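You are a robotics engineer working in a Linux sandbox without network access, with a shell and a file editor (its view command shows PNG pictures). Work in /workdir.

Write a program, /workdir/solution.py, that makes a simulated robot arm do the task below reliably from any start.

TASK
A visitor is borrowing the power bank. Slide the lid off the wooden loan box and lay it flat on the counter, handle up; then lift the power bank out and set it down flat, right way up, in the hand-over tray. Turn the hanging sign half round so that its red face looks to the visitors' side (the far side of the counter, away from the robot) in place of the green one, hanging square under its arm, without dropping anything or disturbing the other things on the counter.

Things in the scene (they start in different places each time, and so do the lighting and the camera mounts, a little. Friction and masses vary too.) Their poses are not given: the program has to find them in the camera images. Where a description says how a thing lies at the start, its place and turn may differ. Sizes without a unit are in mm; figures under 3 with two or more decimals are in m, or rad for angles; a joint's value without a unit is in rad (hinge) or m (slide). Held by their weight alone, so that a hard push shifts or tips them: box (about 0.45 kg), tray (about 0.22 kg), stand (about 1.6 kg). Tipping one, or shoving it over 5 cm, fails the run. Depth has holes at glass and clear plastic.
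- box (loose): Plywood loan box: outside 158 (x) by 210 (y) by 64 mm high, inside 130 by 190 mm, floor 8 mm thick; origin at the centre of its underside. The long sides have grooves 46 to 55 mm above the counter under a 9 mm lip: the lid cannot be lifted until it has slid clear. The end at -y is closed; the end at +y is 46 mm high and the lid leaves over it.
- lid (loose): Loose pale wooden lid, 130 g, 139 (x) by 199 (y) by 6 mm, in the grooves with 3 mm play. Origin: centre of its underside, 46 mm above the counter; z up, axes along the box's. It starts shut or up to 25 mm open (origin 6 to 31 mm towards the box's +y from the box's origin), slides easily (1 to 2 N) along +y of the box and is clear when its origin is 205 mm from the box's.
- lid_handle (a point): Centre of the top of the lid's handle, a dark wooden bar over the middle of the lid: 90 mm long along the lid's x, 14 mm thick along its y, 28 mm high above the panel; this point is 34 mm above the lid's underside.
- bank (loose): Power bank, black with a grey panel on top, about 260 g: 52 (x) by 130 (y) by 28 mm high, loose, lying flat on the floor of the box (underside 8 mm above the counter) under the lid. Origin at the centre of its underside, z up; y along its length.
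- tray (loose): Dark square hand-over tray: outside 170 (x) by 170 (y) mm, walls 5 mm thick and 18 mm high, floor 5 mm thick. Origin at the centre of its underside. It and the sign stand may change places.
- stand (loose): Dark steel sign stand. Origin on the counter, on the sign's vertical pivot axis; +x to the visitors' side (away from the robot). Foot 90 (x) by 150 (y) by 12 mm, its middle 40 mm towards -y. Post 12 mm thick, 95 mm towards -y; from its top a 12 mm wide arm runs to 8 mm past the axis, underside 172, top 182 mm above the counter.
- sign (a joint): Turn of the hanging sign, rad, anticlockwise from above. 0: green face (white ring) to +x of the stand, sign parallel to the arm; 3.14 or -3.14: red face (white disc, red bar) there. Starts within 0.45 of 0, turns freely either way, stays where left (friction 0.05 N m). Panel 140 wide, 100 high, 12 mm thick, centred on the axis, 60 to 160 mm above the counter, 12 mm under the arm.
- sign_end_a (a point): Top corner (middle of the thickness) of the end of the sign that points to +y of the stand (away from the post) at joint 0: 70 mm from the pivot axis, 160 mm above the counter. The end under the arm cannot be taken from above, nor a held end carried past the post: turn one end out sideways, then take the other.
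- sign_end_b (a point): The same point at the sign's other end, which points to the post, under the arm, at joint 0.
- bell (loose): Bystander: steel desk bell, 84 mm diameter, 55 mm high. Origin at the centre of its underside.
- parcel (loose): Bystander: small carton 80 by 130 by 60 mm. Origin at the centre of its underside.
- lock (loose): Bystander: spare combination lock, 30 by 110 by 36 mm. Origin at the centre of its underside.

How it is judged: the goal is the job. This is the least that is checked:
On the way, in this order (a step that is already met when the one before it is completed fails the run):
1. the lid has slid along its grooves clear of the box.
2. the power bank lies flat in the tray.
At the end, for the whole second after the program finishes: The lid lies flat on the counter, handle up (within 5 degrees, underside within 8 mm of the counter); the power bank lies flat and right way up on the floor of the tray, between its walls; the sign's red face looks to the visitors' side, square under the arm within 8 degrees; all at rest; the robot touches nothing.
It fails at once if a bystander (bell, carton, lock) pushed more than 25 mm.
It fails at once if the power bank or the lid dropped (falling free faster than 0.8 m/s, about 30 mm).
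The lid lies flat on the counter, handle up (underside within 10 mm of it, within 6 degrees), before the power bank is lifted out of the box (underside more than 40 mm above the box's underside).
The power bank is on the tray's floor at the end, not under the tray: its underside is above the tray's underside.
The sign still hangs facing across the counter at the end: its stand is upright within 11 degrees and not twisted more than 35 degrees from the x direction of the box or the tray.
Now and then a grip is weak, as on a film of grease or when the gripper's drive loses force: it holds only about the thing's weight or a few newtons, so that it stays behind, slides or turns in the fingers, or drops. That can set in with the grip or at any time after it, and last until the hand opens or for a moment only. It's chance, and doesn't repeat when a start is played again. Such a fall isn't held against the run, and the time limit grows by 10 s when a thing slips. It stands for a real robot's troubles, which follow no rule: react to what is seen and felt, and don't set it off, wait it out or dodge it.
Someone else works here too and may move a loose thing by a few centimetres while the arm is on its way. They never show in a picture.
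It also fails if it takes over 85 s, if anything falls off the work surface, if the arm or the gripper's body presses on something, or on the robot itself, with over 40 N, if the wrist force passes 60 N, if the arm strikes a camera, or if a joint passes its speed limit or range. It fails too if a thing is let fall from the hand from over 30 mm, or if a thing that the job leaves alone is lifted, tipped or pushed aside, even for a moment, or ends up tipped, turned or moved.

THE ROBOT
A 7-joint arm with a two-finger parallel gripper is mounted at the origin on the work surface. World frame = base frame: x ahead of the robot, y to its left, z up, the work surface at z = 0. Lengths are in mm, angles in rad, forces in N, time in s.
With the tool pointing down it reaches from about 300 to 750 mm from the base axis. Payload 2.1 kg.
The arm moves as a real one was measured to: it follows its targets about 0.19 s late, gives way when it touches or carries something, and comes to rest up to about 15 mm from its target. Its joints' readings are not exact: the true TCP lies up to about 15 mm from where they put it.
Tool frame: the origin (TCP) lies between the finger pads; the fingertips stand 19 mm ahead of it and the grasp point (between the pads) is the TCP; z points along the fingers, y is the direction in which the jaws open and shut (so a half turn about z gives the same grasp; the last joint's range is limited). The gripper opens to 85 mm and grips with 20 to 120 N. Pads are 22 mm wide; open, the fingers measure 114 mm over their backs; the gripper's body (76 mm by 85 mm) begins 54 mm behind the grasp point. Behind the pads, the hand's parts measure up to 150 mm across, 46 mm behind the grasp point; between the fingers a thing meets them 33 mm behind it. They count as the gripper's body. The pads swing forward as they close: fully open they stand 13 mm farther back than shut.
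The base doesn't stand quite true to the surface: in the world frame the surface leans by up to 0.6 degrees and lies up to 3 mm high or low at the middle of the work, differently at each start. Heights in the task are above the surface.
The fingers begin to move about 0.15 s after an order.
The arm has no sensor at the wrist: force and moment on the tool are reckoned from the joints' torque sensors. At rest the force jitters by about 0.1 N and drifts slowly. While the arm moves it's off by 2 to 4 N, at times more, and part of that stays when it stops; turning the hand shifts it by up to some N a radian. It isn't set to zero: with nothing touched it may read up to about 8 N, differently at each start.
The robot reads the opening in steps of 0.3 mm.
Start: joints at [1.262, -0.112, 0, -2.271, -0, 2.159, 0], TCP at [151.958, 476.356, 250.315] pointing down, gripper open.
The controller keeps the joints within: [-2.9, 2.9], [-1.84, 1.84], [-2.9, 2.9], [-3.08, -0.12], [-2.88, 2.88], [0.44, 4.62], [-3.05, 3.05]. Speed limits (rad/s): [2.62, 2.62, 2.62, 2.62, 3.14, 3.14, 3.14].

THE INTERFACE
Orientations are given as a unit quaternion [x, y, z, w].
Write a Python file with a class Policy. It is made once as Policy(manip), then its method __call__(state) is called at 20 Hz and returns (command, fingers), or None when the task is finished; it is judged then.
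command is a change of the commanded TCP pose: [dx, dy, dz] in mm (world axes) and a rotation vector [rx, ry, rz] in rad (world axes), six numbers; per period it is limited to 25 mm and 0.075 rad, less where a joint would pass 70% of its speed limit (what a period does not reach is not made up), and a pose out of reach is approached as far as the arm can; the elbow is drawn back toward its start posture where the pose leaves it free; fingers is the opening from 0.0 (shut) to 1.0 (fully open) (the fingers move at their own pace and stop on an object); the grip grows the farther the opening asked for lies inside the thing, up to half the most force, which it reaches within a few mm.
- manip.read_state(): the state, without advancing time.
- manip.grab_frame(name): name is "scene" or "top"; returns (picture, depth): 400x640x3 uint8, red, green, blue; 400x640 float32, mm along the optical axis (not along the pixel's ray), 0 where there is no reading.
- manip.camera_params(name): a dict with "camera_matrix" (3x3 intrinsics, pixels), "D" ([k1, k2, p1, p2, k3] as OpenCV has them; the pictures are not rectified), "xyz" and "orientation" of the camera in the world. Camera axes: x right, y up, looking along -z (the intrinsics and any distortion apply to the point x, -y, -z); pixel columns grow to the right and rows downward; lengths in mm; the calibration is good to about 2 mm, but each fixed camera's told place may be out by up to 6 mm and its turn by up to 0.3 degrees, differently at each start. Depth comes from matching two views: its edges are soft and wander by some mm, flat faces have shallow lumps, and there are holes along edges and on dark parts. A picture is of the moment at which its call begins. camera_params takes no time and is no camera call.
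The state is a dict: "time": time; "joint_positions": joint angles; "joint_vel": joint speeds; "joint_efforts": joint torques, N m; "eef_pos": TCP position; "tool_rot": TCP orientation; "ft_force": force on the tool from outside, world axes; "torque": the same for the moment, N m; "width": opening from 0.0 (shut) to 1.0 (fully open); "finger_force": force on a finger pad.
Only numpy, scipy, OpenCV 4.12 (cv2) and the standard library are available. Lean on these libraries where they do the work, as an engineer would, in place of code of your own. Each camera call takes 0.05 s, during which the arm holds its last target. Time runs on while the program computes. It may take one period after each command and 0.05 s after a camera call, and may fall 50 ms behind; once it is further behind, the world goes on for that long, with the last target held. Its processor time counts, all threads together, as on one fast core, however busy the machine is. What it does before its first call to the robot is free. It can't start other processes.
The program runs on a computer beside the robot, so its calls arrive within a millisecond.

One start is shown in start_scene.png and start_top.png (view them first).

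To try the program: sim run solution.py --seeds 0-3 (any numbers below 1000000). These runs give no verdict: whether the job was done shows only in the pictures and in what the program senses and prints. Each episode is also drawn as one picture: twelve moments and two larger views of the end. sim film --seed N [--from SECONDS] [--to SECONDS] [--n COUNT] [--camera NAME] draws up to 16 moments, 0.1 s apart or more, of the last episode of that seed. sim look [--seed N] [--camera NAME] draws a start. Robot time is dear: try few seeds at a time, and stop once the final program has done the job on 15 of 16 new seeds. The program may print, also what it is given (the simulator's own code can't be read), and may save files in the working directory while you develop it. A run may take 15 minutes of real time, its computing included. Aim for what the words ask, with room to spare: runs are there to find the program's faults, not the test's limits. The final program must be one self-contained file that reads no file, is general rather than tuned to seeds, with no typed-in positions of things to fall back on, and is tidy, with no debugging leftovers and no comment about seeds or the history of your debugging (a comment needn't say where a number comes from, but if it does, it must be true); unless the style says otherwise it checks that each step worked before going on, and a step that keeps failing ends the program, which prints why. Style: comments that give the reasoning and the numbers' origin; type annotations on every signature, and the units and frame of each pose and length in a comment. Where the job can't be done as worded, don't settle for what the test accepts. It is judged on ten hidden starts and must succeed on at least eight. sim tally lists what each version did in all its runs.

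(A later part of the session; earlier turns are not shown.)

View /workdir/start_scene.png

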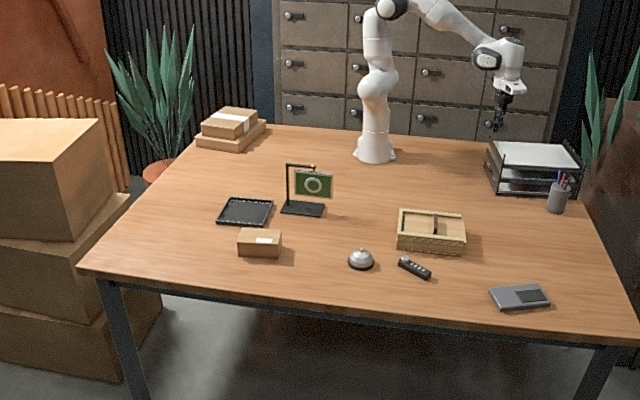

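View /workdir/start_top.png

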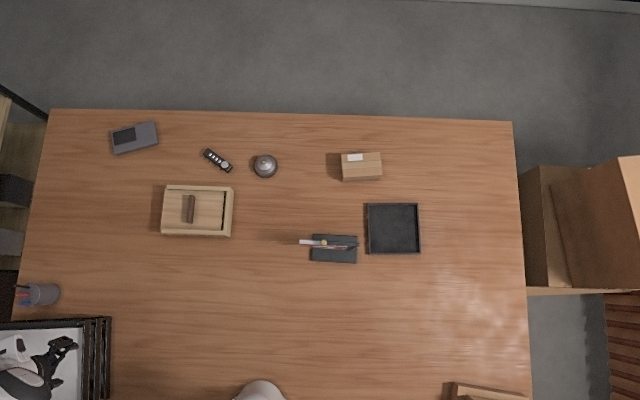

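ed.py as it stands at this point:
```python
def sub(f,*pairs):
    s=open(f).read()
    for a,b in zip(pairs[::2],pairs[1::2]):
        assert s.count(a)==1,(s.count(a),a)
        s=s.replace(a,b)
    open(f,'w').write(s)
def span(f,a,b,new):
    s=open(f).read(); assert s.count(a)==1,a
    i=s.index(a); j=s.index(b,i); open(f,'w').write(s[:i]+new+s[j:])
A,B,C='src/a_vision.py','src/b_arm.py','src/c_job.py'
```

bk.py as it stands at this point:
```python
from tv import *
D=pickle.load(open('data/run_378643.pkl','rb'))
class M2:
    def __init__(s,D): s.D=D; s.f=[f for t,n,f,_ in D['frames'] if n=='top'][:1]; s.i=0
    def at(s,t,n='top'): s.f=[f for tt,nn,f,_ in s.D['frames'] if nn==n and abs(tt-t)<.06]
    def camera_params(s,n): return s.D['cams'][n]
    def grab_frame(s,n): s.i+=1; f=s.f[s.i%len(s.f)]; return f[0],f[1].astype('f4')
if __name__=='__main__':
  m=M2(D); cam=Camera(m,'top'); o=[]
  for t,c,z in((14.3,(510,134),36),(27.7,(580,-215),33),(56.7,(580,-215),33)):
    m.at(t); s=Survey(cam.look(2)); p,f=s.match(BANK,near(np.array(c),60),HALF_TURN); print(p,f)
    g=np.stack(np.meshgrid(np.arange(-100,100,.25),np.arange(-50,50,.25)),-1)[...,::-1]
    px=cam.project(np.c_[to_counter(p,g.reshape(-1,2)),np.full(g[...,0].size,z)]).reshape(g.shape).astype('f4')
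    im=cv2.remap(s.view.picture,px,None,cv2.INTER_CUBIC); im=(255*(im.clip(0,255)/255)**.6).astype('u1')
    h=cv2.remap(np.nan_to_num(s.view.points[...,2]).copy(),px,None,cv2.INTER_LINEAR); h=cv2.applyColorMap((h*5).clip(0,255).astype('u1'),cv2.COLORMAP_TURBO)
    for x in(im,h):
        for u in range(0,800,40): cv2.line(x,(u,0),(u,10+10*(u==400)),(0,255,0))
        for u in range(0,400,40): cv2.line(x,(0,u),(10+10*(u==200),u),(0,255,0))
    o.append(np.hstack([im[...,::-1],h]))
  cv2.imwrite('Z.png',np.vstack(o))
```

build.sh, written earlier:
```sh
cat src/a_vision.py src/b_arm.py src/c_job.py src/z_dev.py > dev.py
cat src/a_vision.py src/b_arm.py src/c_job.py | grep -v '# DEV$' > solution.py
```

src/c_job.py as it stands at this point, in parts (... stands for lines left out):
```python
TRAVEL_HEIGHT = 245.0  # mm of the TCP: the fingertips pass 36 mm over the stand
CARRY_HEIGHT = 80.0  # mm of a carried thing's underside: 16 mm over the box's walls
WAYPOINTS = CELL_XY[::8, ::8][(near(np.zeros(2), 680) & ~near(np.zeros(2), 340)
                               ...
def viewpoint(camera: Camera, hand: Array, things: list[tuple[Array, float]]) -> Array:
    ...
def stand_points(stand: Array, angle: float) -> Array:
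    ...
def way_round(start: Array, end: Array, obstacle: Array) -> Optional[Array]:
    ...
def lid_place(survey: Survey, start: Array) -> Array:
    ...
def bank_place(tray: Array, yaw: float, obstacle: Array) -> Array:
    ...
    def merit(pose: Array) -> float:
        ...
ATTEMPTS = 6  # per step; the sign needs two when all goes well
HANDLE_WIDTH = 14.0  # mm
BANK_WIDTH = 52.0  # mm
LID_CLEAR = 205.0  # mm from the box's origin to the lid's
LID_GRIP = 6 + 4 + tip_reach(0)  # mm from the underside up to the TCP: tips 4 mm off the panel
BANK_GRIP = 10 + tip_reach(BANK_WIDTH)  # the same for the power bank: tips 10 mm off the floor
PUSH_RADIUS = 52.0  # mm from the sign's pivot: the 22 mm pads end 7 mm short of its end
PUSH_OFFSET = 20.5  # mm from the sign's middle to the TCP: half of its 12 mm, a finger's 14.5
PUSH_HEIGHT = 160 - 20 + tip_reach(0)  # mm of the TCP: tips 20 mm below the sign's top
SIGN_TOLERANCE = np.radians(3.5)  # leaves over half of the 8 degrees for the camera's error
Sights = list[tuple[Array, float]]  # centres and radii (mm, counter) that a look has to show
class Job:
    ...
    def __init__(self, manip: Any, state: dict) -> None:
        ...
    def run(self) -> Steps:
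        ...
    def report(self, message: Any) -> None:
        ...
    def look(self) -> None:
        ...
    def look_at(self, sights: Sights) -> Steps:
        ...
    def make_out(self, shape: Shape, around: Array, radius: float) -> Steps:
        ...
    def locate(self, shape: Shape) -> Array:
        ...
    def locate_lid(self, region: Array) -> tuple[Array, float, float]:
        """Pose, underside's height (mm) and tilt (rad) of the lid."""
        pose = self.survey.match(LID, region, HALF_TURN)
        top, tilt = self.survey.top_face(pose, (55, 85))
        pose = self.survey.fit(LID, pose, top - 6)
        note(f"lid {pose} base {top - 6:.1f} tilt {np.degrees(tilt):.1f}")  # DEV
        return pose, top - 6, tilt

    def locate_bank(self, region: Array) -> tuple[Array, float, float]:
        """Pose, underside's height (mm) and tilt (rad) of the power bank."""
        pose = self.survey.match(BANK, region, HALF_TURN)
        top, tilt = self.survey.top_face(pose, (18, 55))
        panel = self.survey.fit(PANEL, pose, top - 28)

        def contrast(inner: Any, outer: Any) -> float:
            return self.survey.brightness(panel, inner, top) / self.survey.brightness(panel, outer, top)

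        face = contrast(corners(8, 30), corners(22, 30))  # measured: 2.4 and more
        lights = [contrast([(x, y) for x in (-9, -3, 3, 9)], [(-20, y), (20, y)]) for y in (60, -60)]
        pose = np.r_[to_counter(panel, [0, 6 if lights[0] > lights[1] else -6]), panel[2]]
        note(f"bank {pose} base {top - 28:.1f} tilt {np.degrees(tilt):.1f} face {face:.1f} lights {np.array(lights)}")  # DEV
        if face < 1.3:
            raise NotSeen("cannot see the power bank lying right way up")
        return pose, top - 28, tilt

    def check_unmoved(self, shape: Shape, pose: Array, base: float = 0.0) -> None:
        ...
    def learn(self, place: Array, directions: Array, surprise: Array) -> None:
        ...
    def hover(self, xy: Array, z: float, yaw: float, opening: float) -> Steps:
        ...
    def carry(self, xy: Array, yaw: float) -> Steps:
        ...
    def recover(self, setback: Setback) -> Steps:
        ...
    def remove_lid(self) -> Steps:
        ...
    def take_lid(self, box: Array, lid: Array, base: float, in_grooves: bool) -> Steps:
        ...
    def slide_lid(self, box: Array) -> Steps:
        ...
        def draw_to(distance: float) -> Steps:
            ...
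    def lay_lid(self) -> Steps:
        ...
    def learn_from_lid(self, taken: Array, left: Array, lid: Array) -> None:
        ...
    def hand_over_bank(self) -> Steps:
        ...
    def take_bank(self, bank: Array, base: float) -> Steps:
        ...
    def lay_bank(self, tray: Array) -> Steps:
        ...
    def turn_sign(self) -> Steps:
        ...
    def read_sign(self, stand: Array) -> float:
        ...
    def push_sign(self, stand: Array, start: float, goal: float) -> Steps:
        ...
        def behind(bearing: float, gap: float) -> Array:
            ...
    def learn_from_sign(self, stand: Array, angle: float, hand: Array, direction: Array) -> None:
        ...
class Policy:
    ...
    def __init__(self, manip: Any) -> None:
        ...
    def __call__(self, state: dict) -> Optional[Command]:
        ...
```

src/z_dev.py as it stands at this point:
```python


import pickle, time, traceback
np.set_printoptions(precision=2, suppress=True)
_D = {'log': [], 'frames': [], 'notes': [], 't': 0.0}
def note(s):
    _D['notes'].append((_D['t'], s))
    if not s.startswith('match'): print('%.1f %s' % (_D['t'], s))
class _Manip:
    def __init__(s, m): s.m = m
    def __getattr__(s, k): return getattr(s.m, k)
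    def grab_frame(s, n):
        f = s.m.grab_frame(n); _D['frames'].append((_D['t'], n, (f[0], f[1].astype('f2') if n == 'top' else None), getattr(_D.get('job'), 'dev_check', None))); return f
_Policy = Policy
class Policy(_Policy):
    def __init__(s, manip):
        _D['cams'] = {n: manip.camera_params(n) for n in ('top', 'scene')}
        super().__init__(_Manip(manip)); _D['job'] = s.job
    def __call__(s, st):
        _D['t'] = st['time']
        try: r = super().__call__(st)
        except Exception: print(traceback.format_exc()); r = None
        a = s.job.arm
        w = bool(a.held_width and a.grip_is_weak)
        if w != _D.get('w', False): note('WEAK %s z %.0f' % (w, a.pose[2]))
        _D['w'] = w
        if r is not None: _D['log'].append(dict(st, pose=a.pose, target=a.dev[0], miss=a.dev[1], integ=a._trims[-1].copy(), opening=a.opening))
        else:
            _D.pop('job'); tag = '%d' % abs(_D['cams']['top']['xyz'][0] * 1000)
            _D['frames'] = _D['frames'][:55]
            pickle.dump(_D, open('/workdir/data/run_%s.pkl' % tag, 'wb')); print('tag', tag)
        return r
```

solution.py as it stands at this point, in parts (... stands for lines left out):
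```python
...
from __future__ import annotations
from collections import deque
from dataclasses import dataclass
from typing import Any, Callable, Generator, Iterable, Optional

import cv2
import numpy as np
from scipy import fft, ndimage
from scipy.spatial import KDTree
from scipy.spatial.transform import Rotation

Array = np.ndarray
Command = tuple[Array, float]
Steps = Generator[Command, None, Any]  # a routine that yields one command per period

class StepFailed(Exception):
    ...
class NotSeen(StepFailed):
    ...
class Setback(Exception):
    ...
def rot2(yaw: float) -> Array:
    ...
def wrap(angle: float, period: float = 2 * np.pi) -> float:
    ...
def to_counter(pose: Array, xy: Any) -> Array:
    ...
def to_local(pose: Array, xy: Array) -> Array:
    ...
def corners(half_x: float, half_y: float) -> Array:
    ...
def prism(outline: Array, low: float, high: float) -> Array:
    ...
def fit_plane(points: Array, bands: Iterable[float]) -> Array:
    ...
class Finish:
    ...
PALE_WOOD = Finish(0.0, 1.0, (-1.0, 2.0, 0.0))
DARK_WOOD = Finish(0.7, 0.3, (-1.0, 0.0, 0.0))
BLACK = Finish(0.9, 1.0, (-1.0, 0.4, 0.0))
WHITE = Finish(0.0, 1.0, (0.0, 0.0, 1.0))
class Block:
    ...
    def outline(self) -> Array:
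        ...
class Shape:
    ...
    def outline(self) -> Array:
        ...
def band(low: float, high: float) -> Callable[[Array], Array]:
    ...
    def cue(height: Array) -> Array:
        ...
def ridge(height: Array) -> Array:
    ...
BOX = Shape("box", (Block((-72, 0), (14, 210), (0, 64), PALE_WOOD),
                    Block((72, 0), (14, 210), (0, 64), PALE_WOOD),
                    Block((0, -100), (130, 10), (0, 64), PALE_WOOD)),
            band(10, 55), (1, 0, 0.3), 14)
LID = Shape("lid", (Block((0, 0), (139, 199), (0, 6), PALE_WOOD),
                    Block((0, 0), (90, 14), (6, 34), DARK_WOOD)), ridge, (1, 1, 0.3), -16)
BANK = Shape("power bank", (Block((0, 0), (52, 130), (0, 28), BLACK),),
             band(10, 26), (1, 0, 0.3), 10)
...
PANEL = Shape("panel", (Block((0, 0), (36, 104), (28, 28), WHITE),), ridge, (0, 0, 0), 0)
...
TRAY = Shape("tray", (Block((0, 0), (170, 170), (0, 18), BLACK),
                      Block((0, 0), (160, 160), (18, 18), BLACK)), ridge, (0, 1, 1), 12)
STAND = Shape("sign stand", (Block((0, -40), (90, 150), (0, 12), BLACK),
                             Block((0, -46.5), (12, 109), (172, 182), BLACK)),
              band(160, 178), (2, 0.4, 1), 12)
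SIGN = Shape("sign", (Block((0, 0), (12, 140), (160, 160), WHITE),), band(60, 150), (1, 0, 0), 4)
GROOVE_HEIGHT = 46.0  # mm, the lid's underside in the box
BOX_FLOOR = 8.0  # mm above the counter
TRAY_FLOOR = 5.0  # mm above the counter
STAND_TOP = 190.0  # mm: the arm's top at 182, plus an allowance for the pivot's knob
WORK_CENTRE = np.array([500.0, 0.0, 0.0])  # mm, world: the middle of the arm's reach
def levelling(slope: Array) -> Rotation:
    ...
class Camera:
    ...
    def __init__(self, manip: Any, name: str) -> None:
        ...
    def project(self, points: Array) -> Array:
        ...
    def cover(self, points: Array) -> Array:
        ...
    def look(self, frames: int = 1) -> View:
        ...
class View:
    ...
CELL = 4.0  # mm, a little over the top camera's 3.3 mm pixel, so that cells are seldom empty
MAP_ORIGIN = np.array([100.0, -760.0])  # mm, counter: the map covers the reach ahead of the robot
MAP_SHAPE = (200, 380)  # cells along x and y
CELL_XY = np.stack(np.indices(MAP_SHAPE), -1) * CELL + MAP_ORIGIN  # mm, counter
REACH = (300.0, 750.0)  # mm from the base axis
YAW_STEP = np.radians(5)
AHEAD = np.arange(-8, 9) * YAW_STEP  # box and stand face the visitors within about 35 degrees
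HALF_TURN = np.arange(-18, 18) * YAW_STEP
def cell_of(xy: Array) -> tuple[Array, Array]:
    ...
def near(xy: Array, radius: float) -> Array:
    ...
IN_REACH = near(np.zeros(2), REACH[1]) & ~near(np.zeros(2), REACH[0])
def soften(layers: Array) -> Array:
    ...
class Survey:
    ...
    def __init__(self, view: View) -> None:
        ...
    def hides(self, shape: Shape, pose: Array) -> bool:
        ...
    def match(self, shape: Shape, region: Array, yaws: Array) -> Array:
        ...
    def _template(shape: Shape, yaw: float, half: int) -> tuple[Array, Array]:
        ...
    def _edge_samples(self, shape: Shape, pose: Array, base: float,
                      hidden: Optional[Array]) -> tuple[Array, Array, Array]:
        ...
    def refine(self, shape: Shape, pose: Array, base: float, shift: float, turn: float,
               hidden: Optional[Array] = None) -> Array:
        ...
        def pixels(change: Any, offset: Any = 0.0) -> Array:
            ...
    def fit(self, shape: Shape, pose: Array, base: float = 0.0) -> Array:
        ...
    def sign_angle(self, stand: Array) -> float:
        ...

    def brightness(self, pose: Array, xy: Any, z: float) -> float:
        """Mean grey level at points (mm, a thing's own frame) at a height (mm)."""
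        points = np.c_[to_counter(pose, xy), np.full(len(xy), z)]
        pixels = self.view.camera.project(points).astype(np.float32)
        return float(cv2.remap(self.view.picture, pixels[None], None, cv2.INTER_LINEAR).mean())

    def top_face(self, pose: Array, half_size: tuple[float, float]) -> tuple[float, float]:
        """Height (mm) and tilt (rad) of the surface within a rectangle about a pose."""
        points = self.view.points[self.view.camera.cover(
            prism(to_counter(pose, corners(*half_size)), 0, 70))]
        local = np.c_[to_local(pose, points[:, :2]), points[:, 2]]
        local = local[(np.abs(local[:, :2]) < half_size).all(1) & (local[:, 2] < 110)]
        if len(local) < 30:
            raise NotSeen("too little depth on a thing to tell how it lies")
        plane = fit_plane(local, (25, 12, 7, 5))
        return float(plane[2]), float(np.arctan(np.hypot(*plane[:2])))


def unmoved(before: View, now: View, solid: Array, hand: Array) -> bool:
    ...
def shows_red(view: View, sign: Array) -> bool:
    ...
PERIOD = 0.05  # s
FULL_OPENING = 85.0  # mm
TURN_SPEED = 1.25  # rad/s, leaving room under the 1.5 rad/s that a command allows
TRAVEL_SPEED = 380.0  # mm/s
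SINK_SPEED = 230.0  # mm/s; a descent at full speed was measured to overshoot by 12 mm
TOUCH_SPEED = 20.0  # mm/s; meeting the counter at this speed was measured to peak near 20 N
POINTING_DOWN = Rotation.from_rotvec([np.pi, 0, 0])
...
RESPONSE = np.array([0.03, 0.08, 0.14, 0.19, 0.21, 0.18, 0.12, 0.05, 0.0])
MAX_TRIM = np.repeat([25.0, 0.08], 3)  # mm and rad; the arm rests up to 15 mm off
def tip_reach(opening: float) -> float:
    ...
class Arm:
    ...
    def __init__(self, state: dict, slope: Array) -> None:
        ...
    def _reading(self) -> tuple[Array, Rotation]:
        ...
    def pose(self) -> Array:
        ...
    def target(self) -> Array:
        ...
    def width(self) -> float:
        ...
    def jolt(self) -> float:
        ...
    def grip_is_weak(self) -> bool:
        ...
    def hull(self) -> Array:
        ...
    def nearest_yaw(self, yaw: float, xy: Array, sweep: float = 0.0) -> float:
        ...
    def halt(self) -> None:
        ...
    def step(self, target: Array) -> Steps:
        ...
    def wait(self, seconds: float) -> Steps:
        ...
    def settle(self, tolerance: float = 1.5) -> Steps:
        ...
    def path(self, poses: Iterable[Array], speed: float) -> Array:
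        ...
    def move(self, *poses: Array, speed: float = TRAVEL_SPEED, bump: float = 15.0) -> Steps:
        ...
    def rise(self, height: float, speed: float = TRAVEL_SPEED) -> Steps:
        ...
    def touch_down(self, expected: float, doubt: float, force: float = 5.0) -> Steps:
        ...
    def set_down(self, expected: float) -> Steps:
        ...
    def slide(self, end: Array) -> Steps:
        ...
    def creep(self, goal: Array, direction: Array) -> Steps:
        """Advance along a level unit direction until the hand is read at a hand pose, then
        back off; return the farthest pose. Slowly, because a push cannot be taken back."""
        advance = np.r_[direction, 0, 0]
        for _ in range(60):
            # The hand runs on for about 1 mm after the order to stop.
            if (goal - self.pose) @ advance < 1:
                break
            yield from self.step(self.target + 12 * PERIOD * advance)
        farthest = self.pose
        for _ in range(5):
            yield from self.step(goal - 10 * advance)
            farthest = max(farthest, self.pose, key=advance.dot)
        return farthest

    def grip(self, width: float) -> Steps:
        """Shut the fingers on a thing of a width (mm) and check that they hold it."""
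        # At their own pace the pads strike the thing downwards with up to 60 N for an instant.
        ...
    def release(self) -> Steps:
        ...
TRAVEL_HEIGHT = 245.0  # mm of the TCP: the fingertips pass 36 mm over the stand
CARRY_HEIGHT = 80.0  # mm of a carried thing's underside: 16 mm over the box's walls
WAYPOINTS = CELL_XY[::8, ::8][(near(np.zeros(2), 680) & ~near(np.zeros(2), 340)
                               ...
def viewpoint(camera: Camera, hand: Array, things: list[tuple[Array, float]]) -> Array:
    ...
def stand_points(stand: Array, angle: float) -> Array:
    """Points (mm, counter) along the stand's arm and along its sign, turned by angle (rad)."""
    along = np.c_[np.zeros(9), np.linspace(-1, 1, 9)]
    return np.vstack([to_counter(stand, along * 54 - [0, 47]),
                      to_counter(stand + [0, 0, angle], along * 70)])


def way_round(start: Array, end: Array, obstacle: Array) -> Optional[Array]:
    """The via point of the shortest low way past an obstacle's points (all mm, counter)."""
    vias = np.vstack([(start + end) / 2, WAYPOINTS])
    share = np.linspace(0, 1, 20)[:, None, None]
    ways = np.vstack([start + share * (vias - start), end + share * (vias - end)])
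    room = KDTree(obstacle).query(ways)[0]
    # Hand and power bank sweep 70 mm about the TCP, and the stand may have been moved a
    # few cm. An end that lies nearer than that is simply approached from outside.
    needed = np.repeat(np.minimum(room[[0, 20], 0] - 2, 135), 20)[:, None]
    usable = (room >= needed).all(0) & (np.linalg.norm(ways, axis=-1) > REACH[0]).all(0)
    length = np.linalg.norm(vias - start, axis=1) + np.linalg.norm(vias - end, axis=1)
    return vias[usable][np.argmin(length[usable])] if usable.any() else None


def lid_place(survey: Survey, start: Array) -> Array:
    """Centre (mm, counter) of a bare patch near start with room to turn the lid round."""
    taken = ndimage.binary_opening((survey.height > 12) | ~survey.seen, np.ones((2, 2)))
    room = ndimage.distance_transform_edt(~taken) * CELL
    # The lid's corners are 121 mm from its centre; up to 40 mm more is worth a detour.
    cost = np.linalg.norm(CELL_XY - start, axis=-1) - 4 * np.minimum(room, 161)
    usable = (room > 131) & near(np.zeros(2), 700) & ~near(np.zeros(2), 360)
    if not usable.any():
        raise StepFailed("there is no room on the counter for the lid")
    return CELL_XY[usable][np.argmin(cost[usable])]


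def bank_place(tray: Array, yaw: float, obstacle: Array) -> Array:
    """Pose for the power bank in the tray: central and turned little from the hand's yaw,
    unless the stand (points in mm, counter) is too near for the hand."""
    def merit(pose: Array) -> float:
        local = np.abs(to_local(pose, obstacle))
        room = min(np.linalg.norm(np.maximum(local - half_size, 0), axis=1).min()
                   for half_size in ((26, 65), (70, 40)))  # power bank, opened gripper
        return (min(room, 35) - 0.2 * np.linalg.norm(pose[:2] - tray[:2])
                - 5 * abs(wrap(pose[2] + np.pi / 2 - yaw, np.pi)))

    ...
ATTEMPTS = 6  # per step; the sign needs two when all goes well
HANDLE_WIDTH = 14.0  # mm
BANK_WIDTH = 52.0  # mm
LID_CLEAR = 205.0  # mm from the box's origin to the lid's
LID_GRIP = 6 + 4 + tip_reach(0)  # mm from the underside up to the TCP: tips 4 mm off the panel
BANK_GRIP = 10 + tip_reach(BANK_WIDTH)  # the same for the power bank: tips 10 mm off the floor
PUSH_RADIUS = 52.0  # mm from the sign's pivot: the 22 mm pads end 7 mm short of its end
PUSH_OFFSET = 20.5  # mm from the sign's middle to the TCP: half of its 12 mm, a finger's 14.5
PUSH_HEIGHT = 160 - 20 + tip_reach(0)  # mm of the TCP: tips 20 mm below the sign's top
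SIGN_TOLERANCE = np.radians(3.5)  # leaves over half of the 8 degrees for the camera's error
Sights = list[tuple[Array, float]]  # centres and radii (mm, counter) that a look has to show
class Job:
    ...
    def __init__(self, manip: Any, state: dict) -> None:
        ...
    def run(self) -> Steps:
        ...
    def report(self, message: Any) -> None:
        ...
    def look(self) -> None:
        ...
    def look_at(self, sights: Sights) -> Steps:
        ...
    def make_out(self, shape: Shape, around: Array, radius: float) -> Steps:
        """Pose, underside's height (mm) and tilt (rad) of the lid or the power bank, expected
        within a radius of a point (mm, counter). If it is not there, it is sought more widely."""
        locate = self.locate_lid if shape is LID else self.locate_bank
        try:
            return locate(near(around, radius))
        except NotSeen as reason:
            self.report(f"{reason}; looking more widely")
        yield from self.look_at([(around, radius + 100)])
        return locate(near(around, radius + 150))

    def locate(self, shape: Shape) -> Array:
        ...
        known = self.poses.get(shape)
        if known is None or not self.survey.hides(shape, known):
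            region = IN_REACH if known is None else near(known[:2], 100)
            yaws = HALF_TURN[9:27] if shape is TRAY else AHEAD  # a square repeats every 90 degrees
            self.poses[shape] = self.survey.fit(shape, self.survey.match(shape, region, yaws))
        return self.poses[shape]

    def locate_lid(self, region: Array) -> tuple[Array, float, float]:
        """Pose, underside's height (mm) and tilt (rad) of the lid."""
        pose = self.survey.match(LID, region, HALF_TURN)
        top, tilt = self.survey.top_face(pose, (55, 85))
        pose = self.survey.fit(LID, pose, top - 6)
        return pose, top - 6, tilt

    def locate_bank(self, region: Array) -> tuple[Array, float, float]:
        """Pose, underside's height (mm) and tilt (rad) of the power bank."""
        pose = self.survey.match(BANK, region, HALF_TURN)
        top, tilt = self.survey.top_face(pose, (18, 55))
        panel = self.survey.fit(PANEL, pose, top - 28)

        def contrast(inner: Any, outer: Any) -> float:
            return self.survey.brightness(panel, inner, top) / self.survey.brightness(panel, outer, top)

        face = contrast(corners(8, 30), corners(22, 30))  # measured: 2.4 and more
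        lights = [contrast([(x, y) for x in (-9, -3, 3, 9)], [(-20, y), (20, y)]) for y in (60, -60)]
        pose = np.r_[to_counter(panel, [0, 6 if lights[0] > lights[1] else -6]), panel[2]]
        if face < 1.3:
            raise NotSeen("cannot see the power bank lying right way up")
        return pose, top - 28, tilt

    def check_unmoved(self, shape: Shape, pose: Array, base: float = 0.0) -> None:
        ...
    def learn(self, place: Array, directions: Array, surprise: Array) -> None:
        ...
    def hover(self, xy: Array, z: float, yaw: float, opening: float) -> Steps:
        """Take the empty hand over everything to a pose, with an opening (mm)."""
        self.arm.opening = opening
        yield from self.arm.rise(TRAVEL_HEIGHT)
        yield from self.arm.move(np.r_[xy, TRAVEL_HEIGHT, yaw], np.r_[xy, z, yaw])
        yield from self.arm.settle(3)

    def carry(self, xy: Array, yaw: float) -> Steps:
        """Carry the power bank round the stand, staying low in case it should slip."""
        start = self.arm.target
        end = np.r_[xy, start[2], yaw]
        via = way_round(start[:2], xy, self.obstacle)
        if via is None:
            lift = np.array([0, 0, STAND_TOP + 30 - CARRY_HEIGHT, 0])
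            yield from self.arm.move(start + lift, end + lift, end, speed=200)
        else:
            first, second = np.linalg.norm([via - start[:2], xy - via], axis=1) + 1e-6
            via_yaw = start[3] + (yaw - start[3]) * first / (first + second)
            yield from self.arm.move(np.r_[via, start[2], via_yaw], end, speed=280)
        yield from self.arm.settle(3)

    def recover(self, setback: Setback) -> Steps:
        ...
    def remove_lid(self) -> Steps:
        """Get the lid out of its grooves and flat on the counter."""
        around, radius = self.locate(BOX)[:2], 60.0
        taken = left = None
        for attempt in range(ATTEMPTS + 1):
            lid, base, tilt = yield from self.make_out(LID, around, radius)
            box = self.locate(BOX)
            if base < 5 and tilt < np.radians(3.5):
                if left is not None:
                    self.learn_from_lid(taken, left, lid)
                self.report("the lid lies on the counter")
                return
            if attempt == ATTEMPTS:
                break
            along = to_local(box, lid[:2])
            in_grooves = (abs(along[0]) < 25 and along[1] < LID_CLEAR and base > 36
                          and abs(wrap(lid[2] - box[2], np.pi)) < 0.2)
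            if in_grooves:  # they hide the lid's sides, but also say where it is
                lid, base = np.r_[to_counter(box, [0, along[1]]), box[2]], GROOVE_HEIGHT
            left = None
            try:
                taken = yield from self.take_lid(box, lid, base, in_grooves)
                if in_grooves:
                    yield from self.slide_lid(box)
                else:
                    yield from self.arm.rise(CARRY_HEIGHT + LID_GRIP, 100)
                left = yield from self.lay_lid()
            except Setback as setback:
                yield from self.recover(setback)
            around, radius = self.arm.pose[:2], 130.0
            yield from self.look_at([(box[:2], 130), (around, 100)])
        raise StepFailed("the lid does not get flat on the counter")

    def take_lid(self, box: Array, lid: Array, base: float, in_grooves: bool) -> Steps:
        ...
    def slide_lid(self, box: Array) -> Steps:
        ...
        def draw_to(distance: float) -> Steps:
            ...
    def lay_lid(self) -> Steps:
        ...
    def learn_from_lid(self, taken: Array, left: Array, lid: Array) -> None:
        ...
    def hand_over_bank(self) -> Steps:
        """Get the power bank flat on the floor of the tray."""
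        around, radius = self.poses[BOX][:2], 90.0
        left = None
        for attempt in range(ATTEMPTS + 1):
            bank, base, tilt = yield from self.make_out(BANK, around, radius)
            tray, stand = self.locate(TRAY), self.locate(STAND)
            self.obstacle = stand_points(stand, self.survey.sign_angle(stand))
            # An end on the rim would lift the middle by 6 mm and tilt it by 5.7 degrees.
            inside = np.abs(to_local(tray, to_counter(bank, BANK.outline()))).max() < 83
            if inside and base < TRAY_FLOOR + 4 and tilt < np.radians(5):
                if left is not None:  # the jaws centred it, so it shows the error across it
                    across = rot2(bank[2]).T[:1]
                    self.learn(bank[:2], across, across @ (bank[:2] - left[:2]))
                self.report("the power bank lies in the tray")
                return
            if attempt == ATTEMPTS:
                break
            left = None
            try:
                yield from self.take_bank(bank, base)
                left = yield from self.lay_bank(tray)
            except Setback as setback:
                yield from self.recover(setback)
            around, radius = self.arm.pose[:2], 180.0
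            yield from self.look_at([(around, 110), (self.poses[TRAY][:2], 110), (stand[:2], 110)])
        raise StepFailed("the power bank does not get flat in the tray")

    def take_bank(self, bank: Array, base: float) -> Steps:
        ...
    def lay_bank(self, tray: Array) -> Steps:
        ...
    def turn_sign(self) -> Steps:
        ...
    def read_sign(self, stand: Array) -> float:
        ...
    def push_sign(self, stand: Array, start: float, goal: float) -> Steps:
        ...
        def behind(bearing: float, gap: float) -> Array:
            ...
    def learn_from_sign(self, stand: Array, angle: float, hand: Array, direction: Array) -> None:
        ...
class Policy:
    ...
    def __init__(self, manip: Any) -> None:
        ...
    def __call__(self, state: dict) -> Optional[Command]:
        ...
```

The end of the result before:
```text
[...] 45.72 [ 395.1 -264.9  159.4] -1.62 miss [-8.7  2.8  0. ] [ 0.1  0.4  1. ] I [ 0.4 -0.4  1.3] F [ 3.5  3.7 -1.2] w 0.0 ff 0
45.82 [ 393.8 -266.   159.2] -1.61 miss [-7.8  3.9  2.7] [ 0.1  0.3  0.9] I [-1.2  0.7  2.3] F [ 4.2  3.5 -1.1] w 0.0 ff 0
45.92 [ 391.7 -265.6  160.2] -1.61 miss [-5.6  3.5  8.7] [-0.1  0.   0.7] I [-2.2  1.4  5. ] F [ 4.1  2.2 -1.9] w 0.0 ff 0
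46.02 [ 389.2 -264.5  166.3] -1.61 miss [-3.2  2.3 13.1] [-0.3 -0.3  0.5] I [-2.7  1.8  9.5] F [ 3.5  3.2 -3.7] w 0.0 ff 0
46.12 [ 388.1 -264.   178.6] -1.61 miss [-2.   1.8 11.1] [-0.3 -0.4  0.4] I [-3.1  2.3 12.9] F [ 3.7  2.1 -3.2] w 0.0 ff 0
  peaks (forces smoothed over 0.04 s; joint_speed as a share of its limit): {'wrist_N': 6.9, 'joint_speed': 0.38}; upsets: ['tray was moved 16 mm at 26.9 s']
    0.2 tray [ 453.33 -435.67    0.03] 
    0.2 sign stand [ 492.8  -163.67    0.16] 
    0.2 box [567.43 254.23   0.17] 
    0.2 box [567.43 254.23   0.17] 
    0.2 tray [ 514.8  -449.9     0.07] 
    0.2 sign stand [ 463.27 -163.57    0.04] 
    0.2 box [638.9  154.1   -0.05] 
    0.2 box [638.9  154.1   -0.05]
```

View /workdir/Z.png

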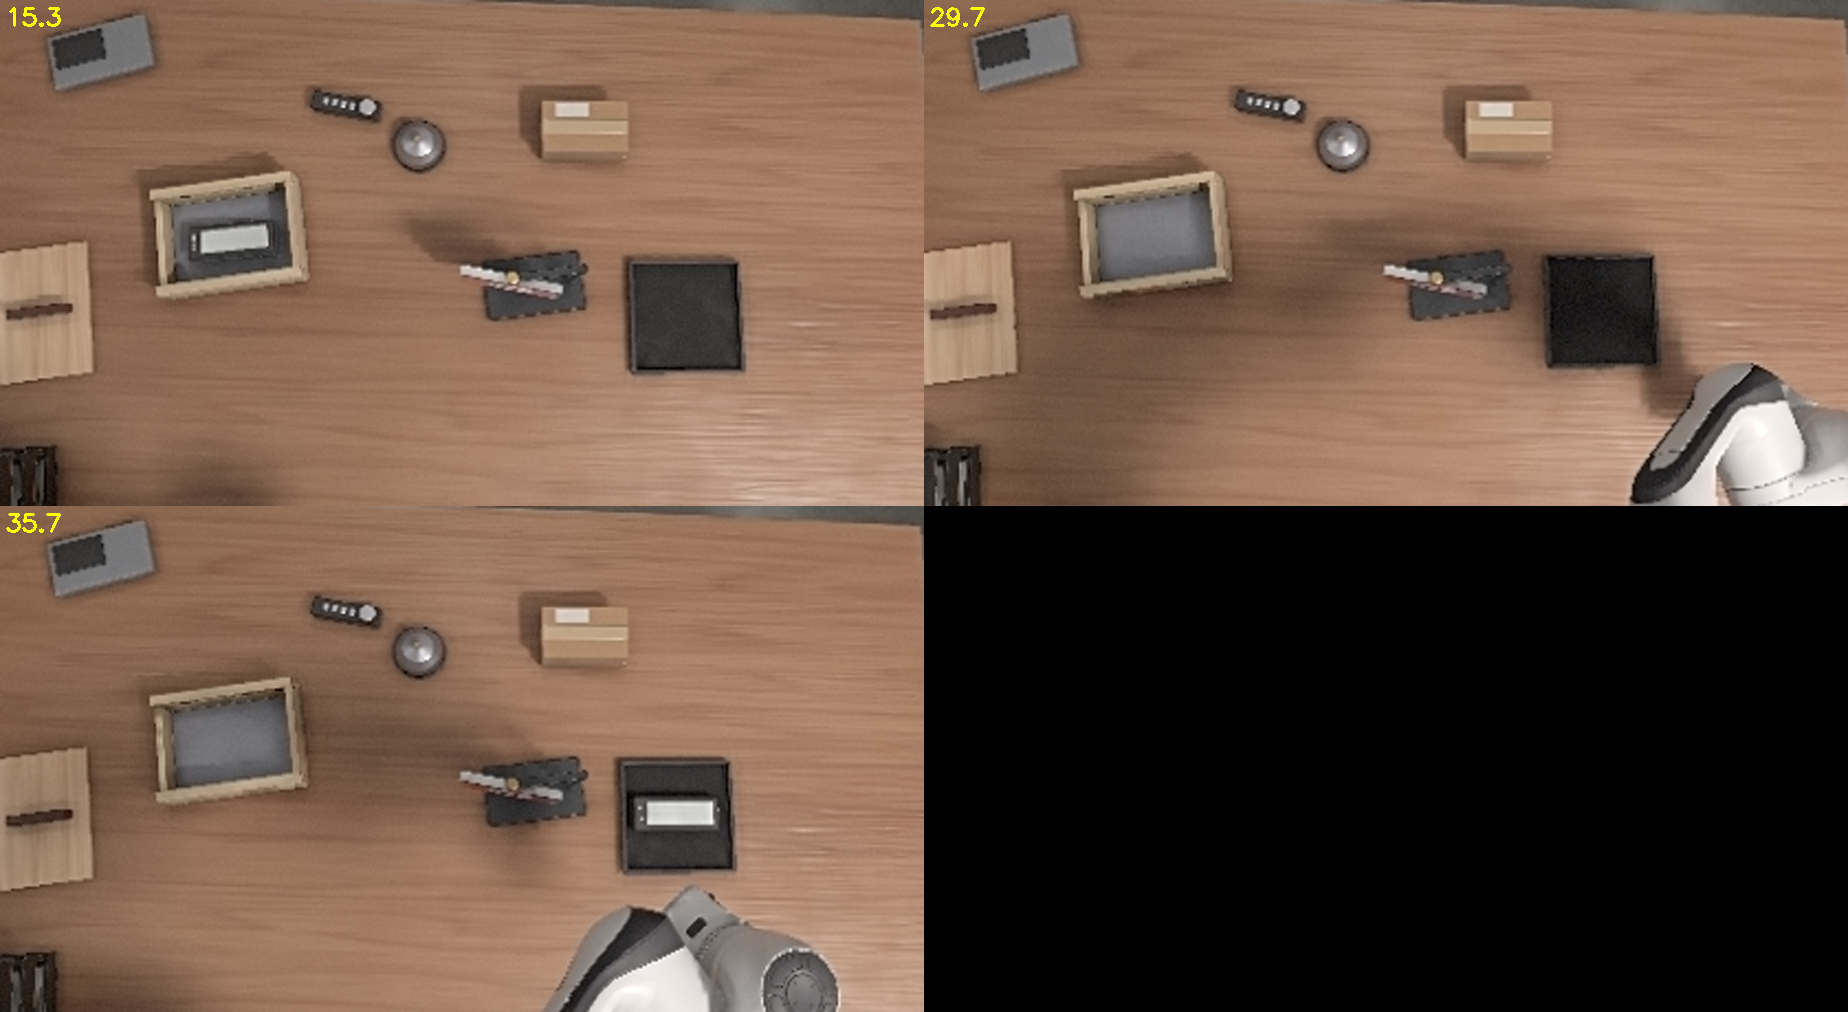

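```bash
cd /workdir; python3 - <<'E'
from ed import *
span(C,"def way_round(","def lid_place",'''def way_round(start: Array, end: Array, obstacle: Array) -> Optional[Array]:
    """Points of a low way from start to end past an obstacle's points (all mm, counter),
    or None if there is none within reach."""
    # Hand and power bank sweep 70 mm about the TCP, and the stand may be moved a few cm.
    berth = 125.0
    ring = np.array([rot2(bearing)[:, 0] for bearing in np.arange(16) * np.pi / 8])
    zone = cv2.convexHull((obstacle[:, None] + berth * ring).reshape(-1, 2).astype(np.float32))

    def depth(point: Array) -> float:
        return cv2.pointPolygonTest(zone, tuple(point), True)

    def gate(point: Array) -> Array:
        """The point, or where to leave the zone if it lies inside."""
        exits = point + (depth(point) + 5) * ring
        return min(exits, key=depth) if depth(point) > -1 else point

    if max(map(depth, np.linspace(start, end, 40))) < max(depth(start), depth(end), 0) + 3:
        return np.array([start, end])
    # A string drawn tight round the zone and both ends gives the way on either side.
    points = np.vstack([gate(start), gate(end), zone[:, 0]])
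    loop = list(ConvexHull(points).vertices)
    if 0 not in loop or 1 not in loop:
        return None
    loop = loop[loop.index(0):] + loop[:loop.index(0)] + [0]
    sides = points[loop[:loop.index(1) + 1]], points[loop[loop.index(1):]][::-1]
    ways = [np.vstack([start, side, end]) for side in sides
            if IN_REACH[cell_of(side)].all()]
    return min(ways, key=lambda way: np.linalg.norm(np.diff(way, axis=0), axis=1).sum(), default=None)


''')
span(C,"        via = way_round(","        yield from self.arm.settle(3)",'''        way = way_round(start[:2], xy, self.obstacle)
        note(f"way {None if way is None else way.round().tolist()}")  # DEV
        if way is None:
            lift = np.array([0, 0, STAND_TOP + 30 - CARRY_HEIGHT, 0])
            yield from self.arm.move(start + lift, end + lift, end, speed=200)
        else:
            run = np.cumsum(np.linalg.norm(np.diff(way, axis=0), axis=1) + 1e-6)
            yaws = start[3] + (yaw - start[3]) * run / run[-1]
            yield from self.arm.move(*np.c_[way[1:], np.full(len(run), start[2]), yaws], speed=280)
''')
sub(A,"import KDTree","import ConvexHull",
'''-> tuple[float, float]:
        """Height (mm) and tilt (rad) of the surface within a rectangle about a pose."""''','''-> tuple[float, Array]:
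        """Height (mm) and tilts (rad, unsigned, along the pose's x and y) of the surface
        within a rectangle (half sizes, mm) about a pose."""''',
"float(np.arctan(np.hypot(*plane[:2])))","np.arctan(np.abs(plane[:2]))")
s=open(C).read()
s=s.replace("tuple[Array, float, float]","tuple[Array, float, Array]").replace("and tilt (rad) of","and tilts (rad) of").replace("{np.degrees(tilt):.1f}","{np.degrees(tilt)}")
open(C,'w').write(s)
sub(C,"base < 5 and tilt < np.radians(3.5)","base < 5 and np.hypot(*tilt) < np.radians(3.5)",
'''            # An end on the rim would lift the middle by 6 mm and tilt it by 5.7 degrees.
''','''            # The rim would lift its middle by 6 mm, and tilt it by 14 degrees across or by
            # 5.7 degrees along. Lumps in the depth alone were seen to give 5 degrees across.
''',"tilt < np.radians(5):","(tilt < np.radians([9, 4])).all():",
'''        pose = np.r_[to_counter(panel, [0, 6 if lights[0] > lights[1] else -6]), panel[2]]
''','''        note(f"end cues {lights[0] - lights[1]:.2f} {to_local(panel, pose[:2])[1]:.1f}")  # DEV
        # Two cues say to which side of the panel's centre the body's lies: the lights'
        # contrast, about 0.8 more at their end, and the depth's outline, about 6 mm off.
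        side = np.sign((lights[0] - lights[1]) / 0.8 + to_local(panel, pose[:2])[1] / 6)
        pose = np.r_[to_counter(panel, [0, 6 * side]), panel[2]]
''')
span(B,"        for _ in range(60):\n","        for _ in range(5):",'''        farthest = self.pose
        for _ in range(40):
            ahead = (goal - self.target) @ advance
            yield from self.step(self.target + min(ahead, 12 * PERIOD) * advance)
            # The hand was measured to run on for two periods after the order to stop.
            run_on, farthest = 2 * (self.pose - farthest) @ advance, self.pose
            if (goal - farthest) @ advance < run_on + 0.7:
                break
''')
sub('src/z_dev.py',"        if r is not None: _D['log']",'''        if FAULT and r is not None:
            kind, delay, keep = FAULT
            if a.held_width == kind and 'f0' not in _D: _D['f0'] = st['time']
            if 'f0' in _D and st['time'] > _D['f0'] + delay and not _D.get('fdone'):
                if r[1] > 0 : _D['fdone'] = True
                else:
                    if 'fo' not in _D: note('FAULT at %s' % a.pose); _D['fo'] = kind - 1.5
                    _D['fo'] += np.clip(0.03 * (st['finger_force'] - keep), -0.03, 0.12)
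                    if st['width'] * 85 < kind - 4: _D['fdone'] = True
                    r = (r[0], _D['fo'] / 85)
        if r is not None: _D['log']''',"_Policy = Policy","FAULT = None\n_Policy = Policy")
E
sh build.sh
cat > ends.py <<'E'
from bk import *
import importlib.util
sp=importlib.util.spec_from_file_location('dev','dev.py'); dev=importlib.util.module_from_spec(sp); sys.modules['dev']=dev; sp.loader.exec_module(dev)
for f in sorted(glob.glob('data/run_*')):
    D=pickle.load(open(f,'rb')); m=M2(D); cam=dev.Camera(m,'top'); j=dev.Job.__new__(dev.Job)
    for t,s in D['notes']:
        if s.startswith('bank ['):
            m.at(t); j.survey=dev.Survey(cam.look(2)); p=np.array(s[6:s.index(']')].split(),float)
            j.locate_bank(dev.near(p[:2],150))
h=j.survey.height; print('cup',h[dev.near(np.array([370,640]),90)].max(), h[dev.near(np.array([150,500]),120)].max())
# routes over random layouts
rng=np.random.default_rng(0); none=0; mn=[]; rr=[]
for i in range(400):
    st=np.r_[rng.uniform(420,640),rng.uniform(-400,-110),rng.uniform(-.45,.45)]; ob=dev.stand_points(st,rng.uniform(-.45,.45))
    a=np.r_[rng.uniform(400,650),rng.uniform(0,260)]; b=np.r_[rng.uniform(390,640),rng.uniform(-520,-60)]
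    d=lambda p:np.linalg.norm(ob-p,axis=1).min()
    if min(d(a),d(b))<90: continue
    w=dev.way_round(a,b,ob)
    if w is None: none+=1; print('none',st,a,b); continue
    P=np.vstack([np.linspace(p,q,30) for p,q in zip(w,w[1:])]); mn.append(min(map(d,P))-min(d(a),d(b),125)); rr.append(np.linalg.norm(P,axis=1).min())
print(none,len(mn),min(mn),min(rr))
E
python3 ends.py | sed 's/^0.0 //' | paste - - | cut -c1-170
```

```text
end cues 0.98 6.3	bank [476.54 223.69  -0.06] base 6.6 tilt [0.56 0.06] face 2.8 lights [1.99 1.01]
end cues 0.95 5.6	bank [ 450.96 -403.65    0.08] base 3.4 tilt [2.22 0.06] face 3.1 lights [1.91 0.97]
end cues 1.24 9.3	bank [489.93 208.48  -0.09] base 7.3 tilt [5.21 0.94] face 3.0 lights [2.3  1.07]
end cues 0.60 7.3	bank [ 545.51 -457.3     0.  ] base 4.9 tilt [3.01 0.68] face 2.3 lights [2.03 1.43]
end cues 1.49 6.3	bank [598.49 175.84  -0.09] base 9.2 tilt [1.71 0.66] face 3.3 lights [2.44 0.95]
end cues 0.62 8.9	bank [ 480.67 -438.87    0.02] base 3.5 tilt [1.32 1.14] face 2.9 lights [1.59 0.97]
end cues 0.71 5.9	bank [600.25 132.11  -0.14] base 8.2 tilt [0.54 0.29] face 3.4 lights [1.57 0.87]
end cues -0.97 -7.2	bank [ 570.85 -207.84    1.5 ] base 5.1 tilt [0.43 0.86] face 2.8 lights [1.25 2.22]
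end cues 0.70 4.2	bank [521.19 217.79  -0.05] base 7.6 tilt [1.35 1.12] face 3.4 lights [1.62 0.92]
end cues 0.96 8.4	bank [ 639.79 -242.37   -0.1 ] base 5.2 tilt [2.11 0.1 ] face 3.2 lights [1.96 1.  ]
end cues 0.73 13.0	bank [415.38 164.64   0.23] base 8.4 tilt [1.54 1.48] face 2.4 lights [1.61 0.88]
end cues 1.12 7.6	bank [ 428.97 -513.67   -0.04] base 4.5 tilt [2.62 1.08] face 3.5 lights [2.23 1.11]
end cues 0.85 7.5	bank [467.65  74.56  -0.05] base 7.0 tilt [0.05 0.01] face 3.7 lights [1.79 0.94]
end cues 1.20 8.4	bank [ 601.1  -250.44   -0.05] base 5.0 tilt [0.71 2.12] face 3.8 lights [2.2 1. ]
end cues 0.88 8.0	bank [575.31 113.97   0.1 ] base 7.7 tilt [1.98 0.27] face 3.0 lights [1.57 0.7 ]
end cues 1.57 2.9	bank [ 468.86 -408.91   -0.04] base 4.2 tilt [2.51 0.07] face 3.4 lights [2.14 0.56]
end cues 1.18 5.6	bank [615.91  -7.62   0.13] base 7.7 tilt [0.07 0.22] face 3.2 lights [2.08 0.9 ]
end cues 1.55 7.3	bank [ 403.74 -249.34    0.04] base 4.1 tilt [0.07 0.14] face 3.2 lights [2.22 0.67]
end cues 1.50 7.3	bank [554.16 254.41   0.14] base 7.8 tilt [2.7  0.51] face 3.3 lights [2.19 0.7 ]
end cues -0.06 7.2	bank [ 470.3  -417.13    0.02] base 3.1 tilt [2.99 0.06] face 3.0 lights [1.3  1.36]
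end cues 0.72 5.9	bank [630.41 172.21  -0.08] base 8.3 tilt [2.01 2.03] face 2.2 lights [1.67 0.95]
end cues 0.76 7.8	bank [ 519.01 -445.61    0.06] base 3.8 tilt [1.51 1.86] face 3.4 lights [1.63 0.87]
end cues 1.04 13.9	bank [479.23 176.38   0.09] base 7.9 tilt [2.81 1.04] face 2.6 lights [1.92 0.88]
end cues 0.56 3.3	bank [459.5  -69.33   0.01] base 5.6 tilt [0.09 1.74] face 2.3 lights [1.57 1.02]
cup 105.21973 162.80652	none [ 599.99 -218.31    0.41] [538.15 154.42] [ 602.07 -453.08]
none [ 490.33 -345.62    0.16] [544.42 156.58] [ 630.61 -486.76]	none [ 438.22 -297.7     0.02] [410.15  50.45] [ 626.26 -445.22]
none [ 602.58 -248.07    0.41] [628.03 245.01] [ 590.56 -463.71]	none [ 447.37 -221.29   -0.21] [443.46 198.16] [ 603.62 -458.91]
none [ 529.04 -155.3    -0.45] [591.85  84.93] [ 604.14 -519.91]	none [ 505.3  -163.88   -0.2 ] [536.36 114.43] [ 554.11 -513.84]
none [ 564.18 -128.77    0.17] [627.69 215.18] [ 603.8  -470.85]	none [ 573.7  -160.      0.04] [490.8   49.77] [ 564.31 -518.67]
none [ 423.25 -359.87    0.28] [539.79  14.43] [ 527.69 -507.24]	none [ 569.27 -317.27   -0.32] [403.8  178.95] [ 637.42 -477.86]
none [ 486.84 -134.75   -0.28] [438.37  76.95] [ 635.93 -498.23]	none [ 551.7  -141.54    0.03] [586.35 118.05] [ 548.29 -516.77]
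none [ 504.04 -309.36   -0.38] [542.96  20.11] [ 634.29 -469.06]	none [ 544.55 -278.93   -0.2 ] [430.47 194.81] [ 628.23 -495.12]
none [ 626.93 -150.85    0.34] [404.66 112.98] [ 620.39 -478.17]	none [ 625.39 -213.89    0.35] [649.21 217.26] [ 571.23 -488.54]
none [ 537.48 -155.78   -0.02] [474.51 160.37] [ 595.17 -465.39]	none [ 624.64 -197.34    0.03] [497.47 121.34] [ 603.77 -493.34]
none [ 505.58 -263.35   -0.33] [456.56  42.78] [ 607.36 -438.62]	20 229 -3.7308370633695773 347.0749093933552
```

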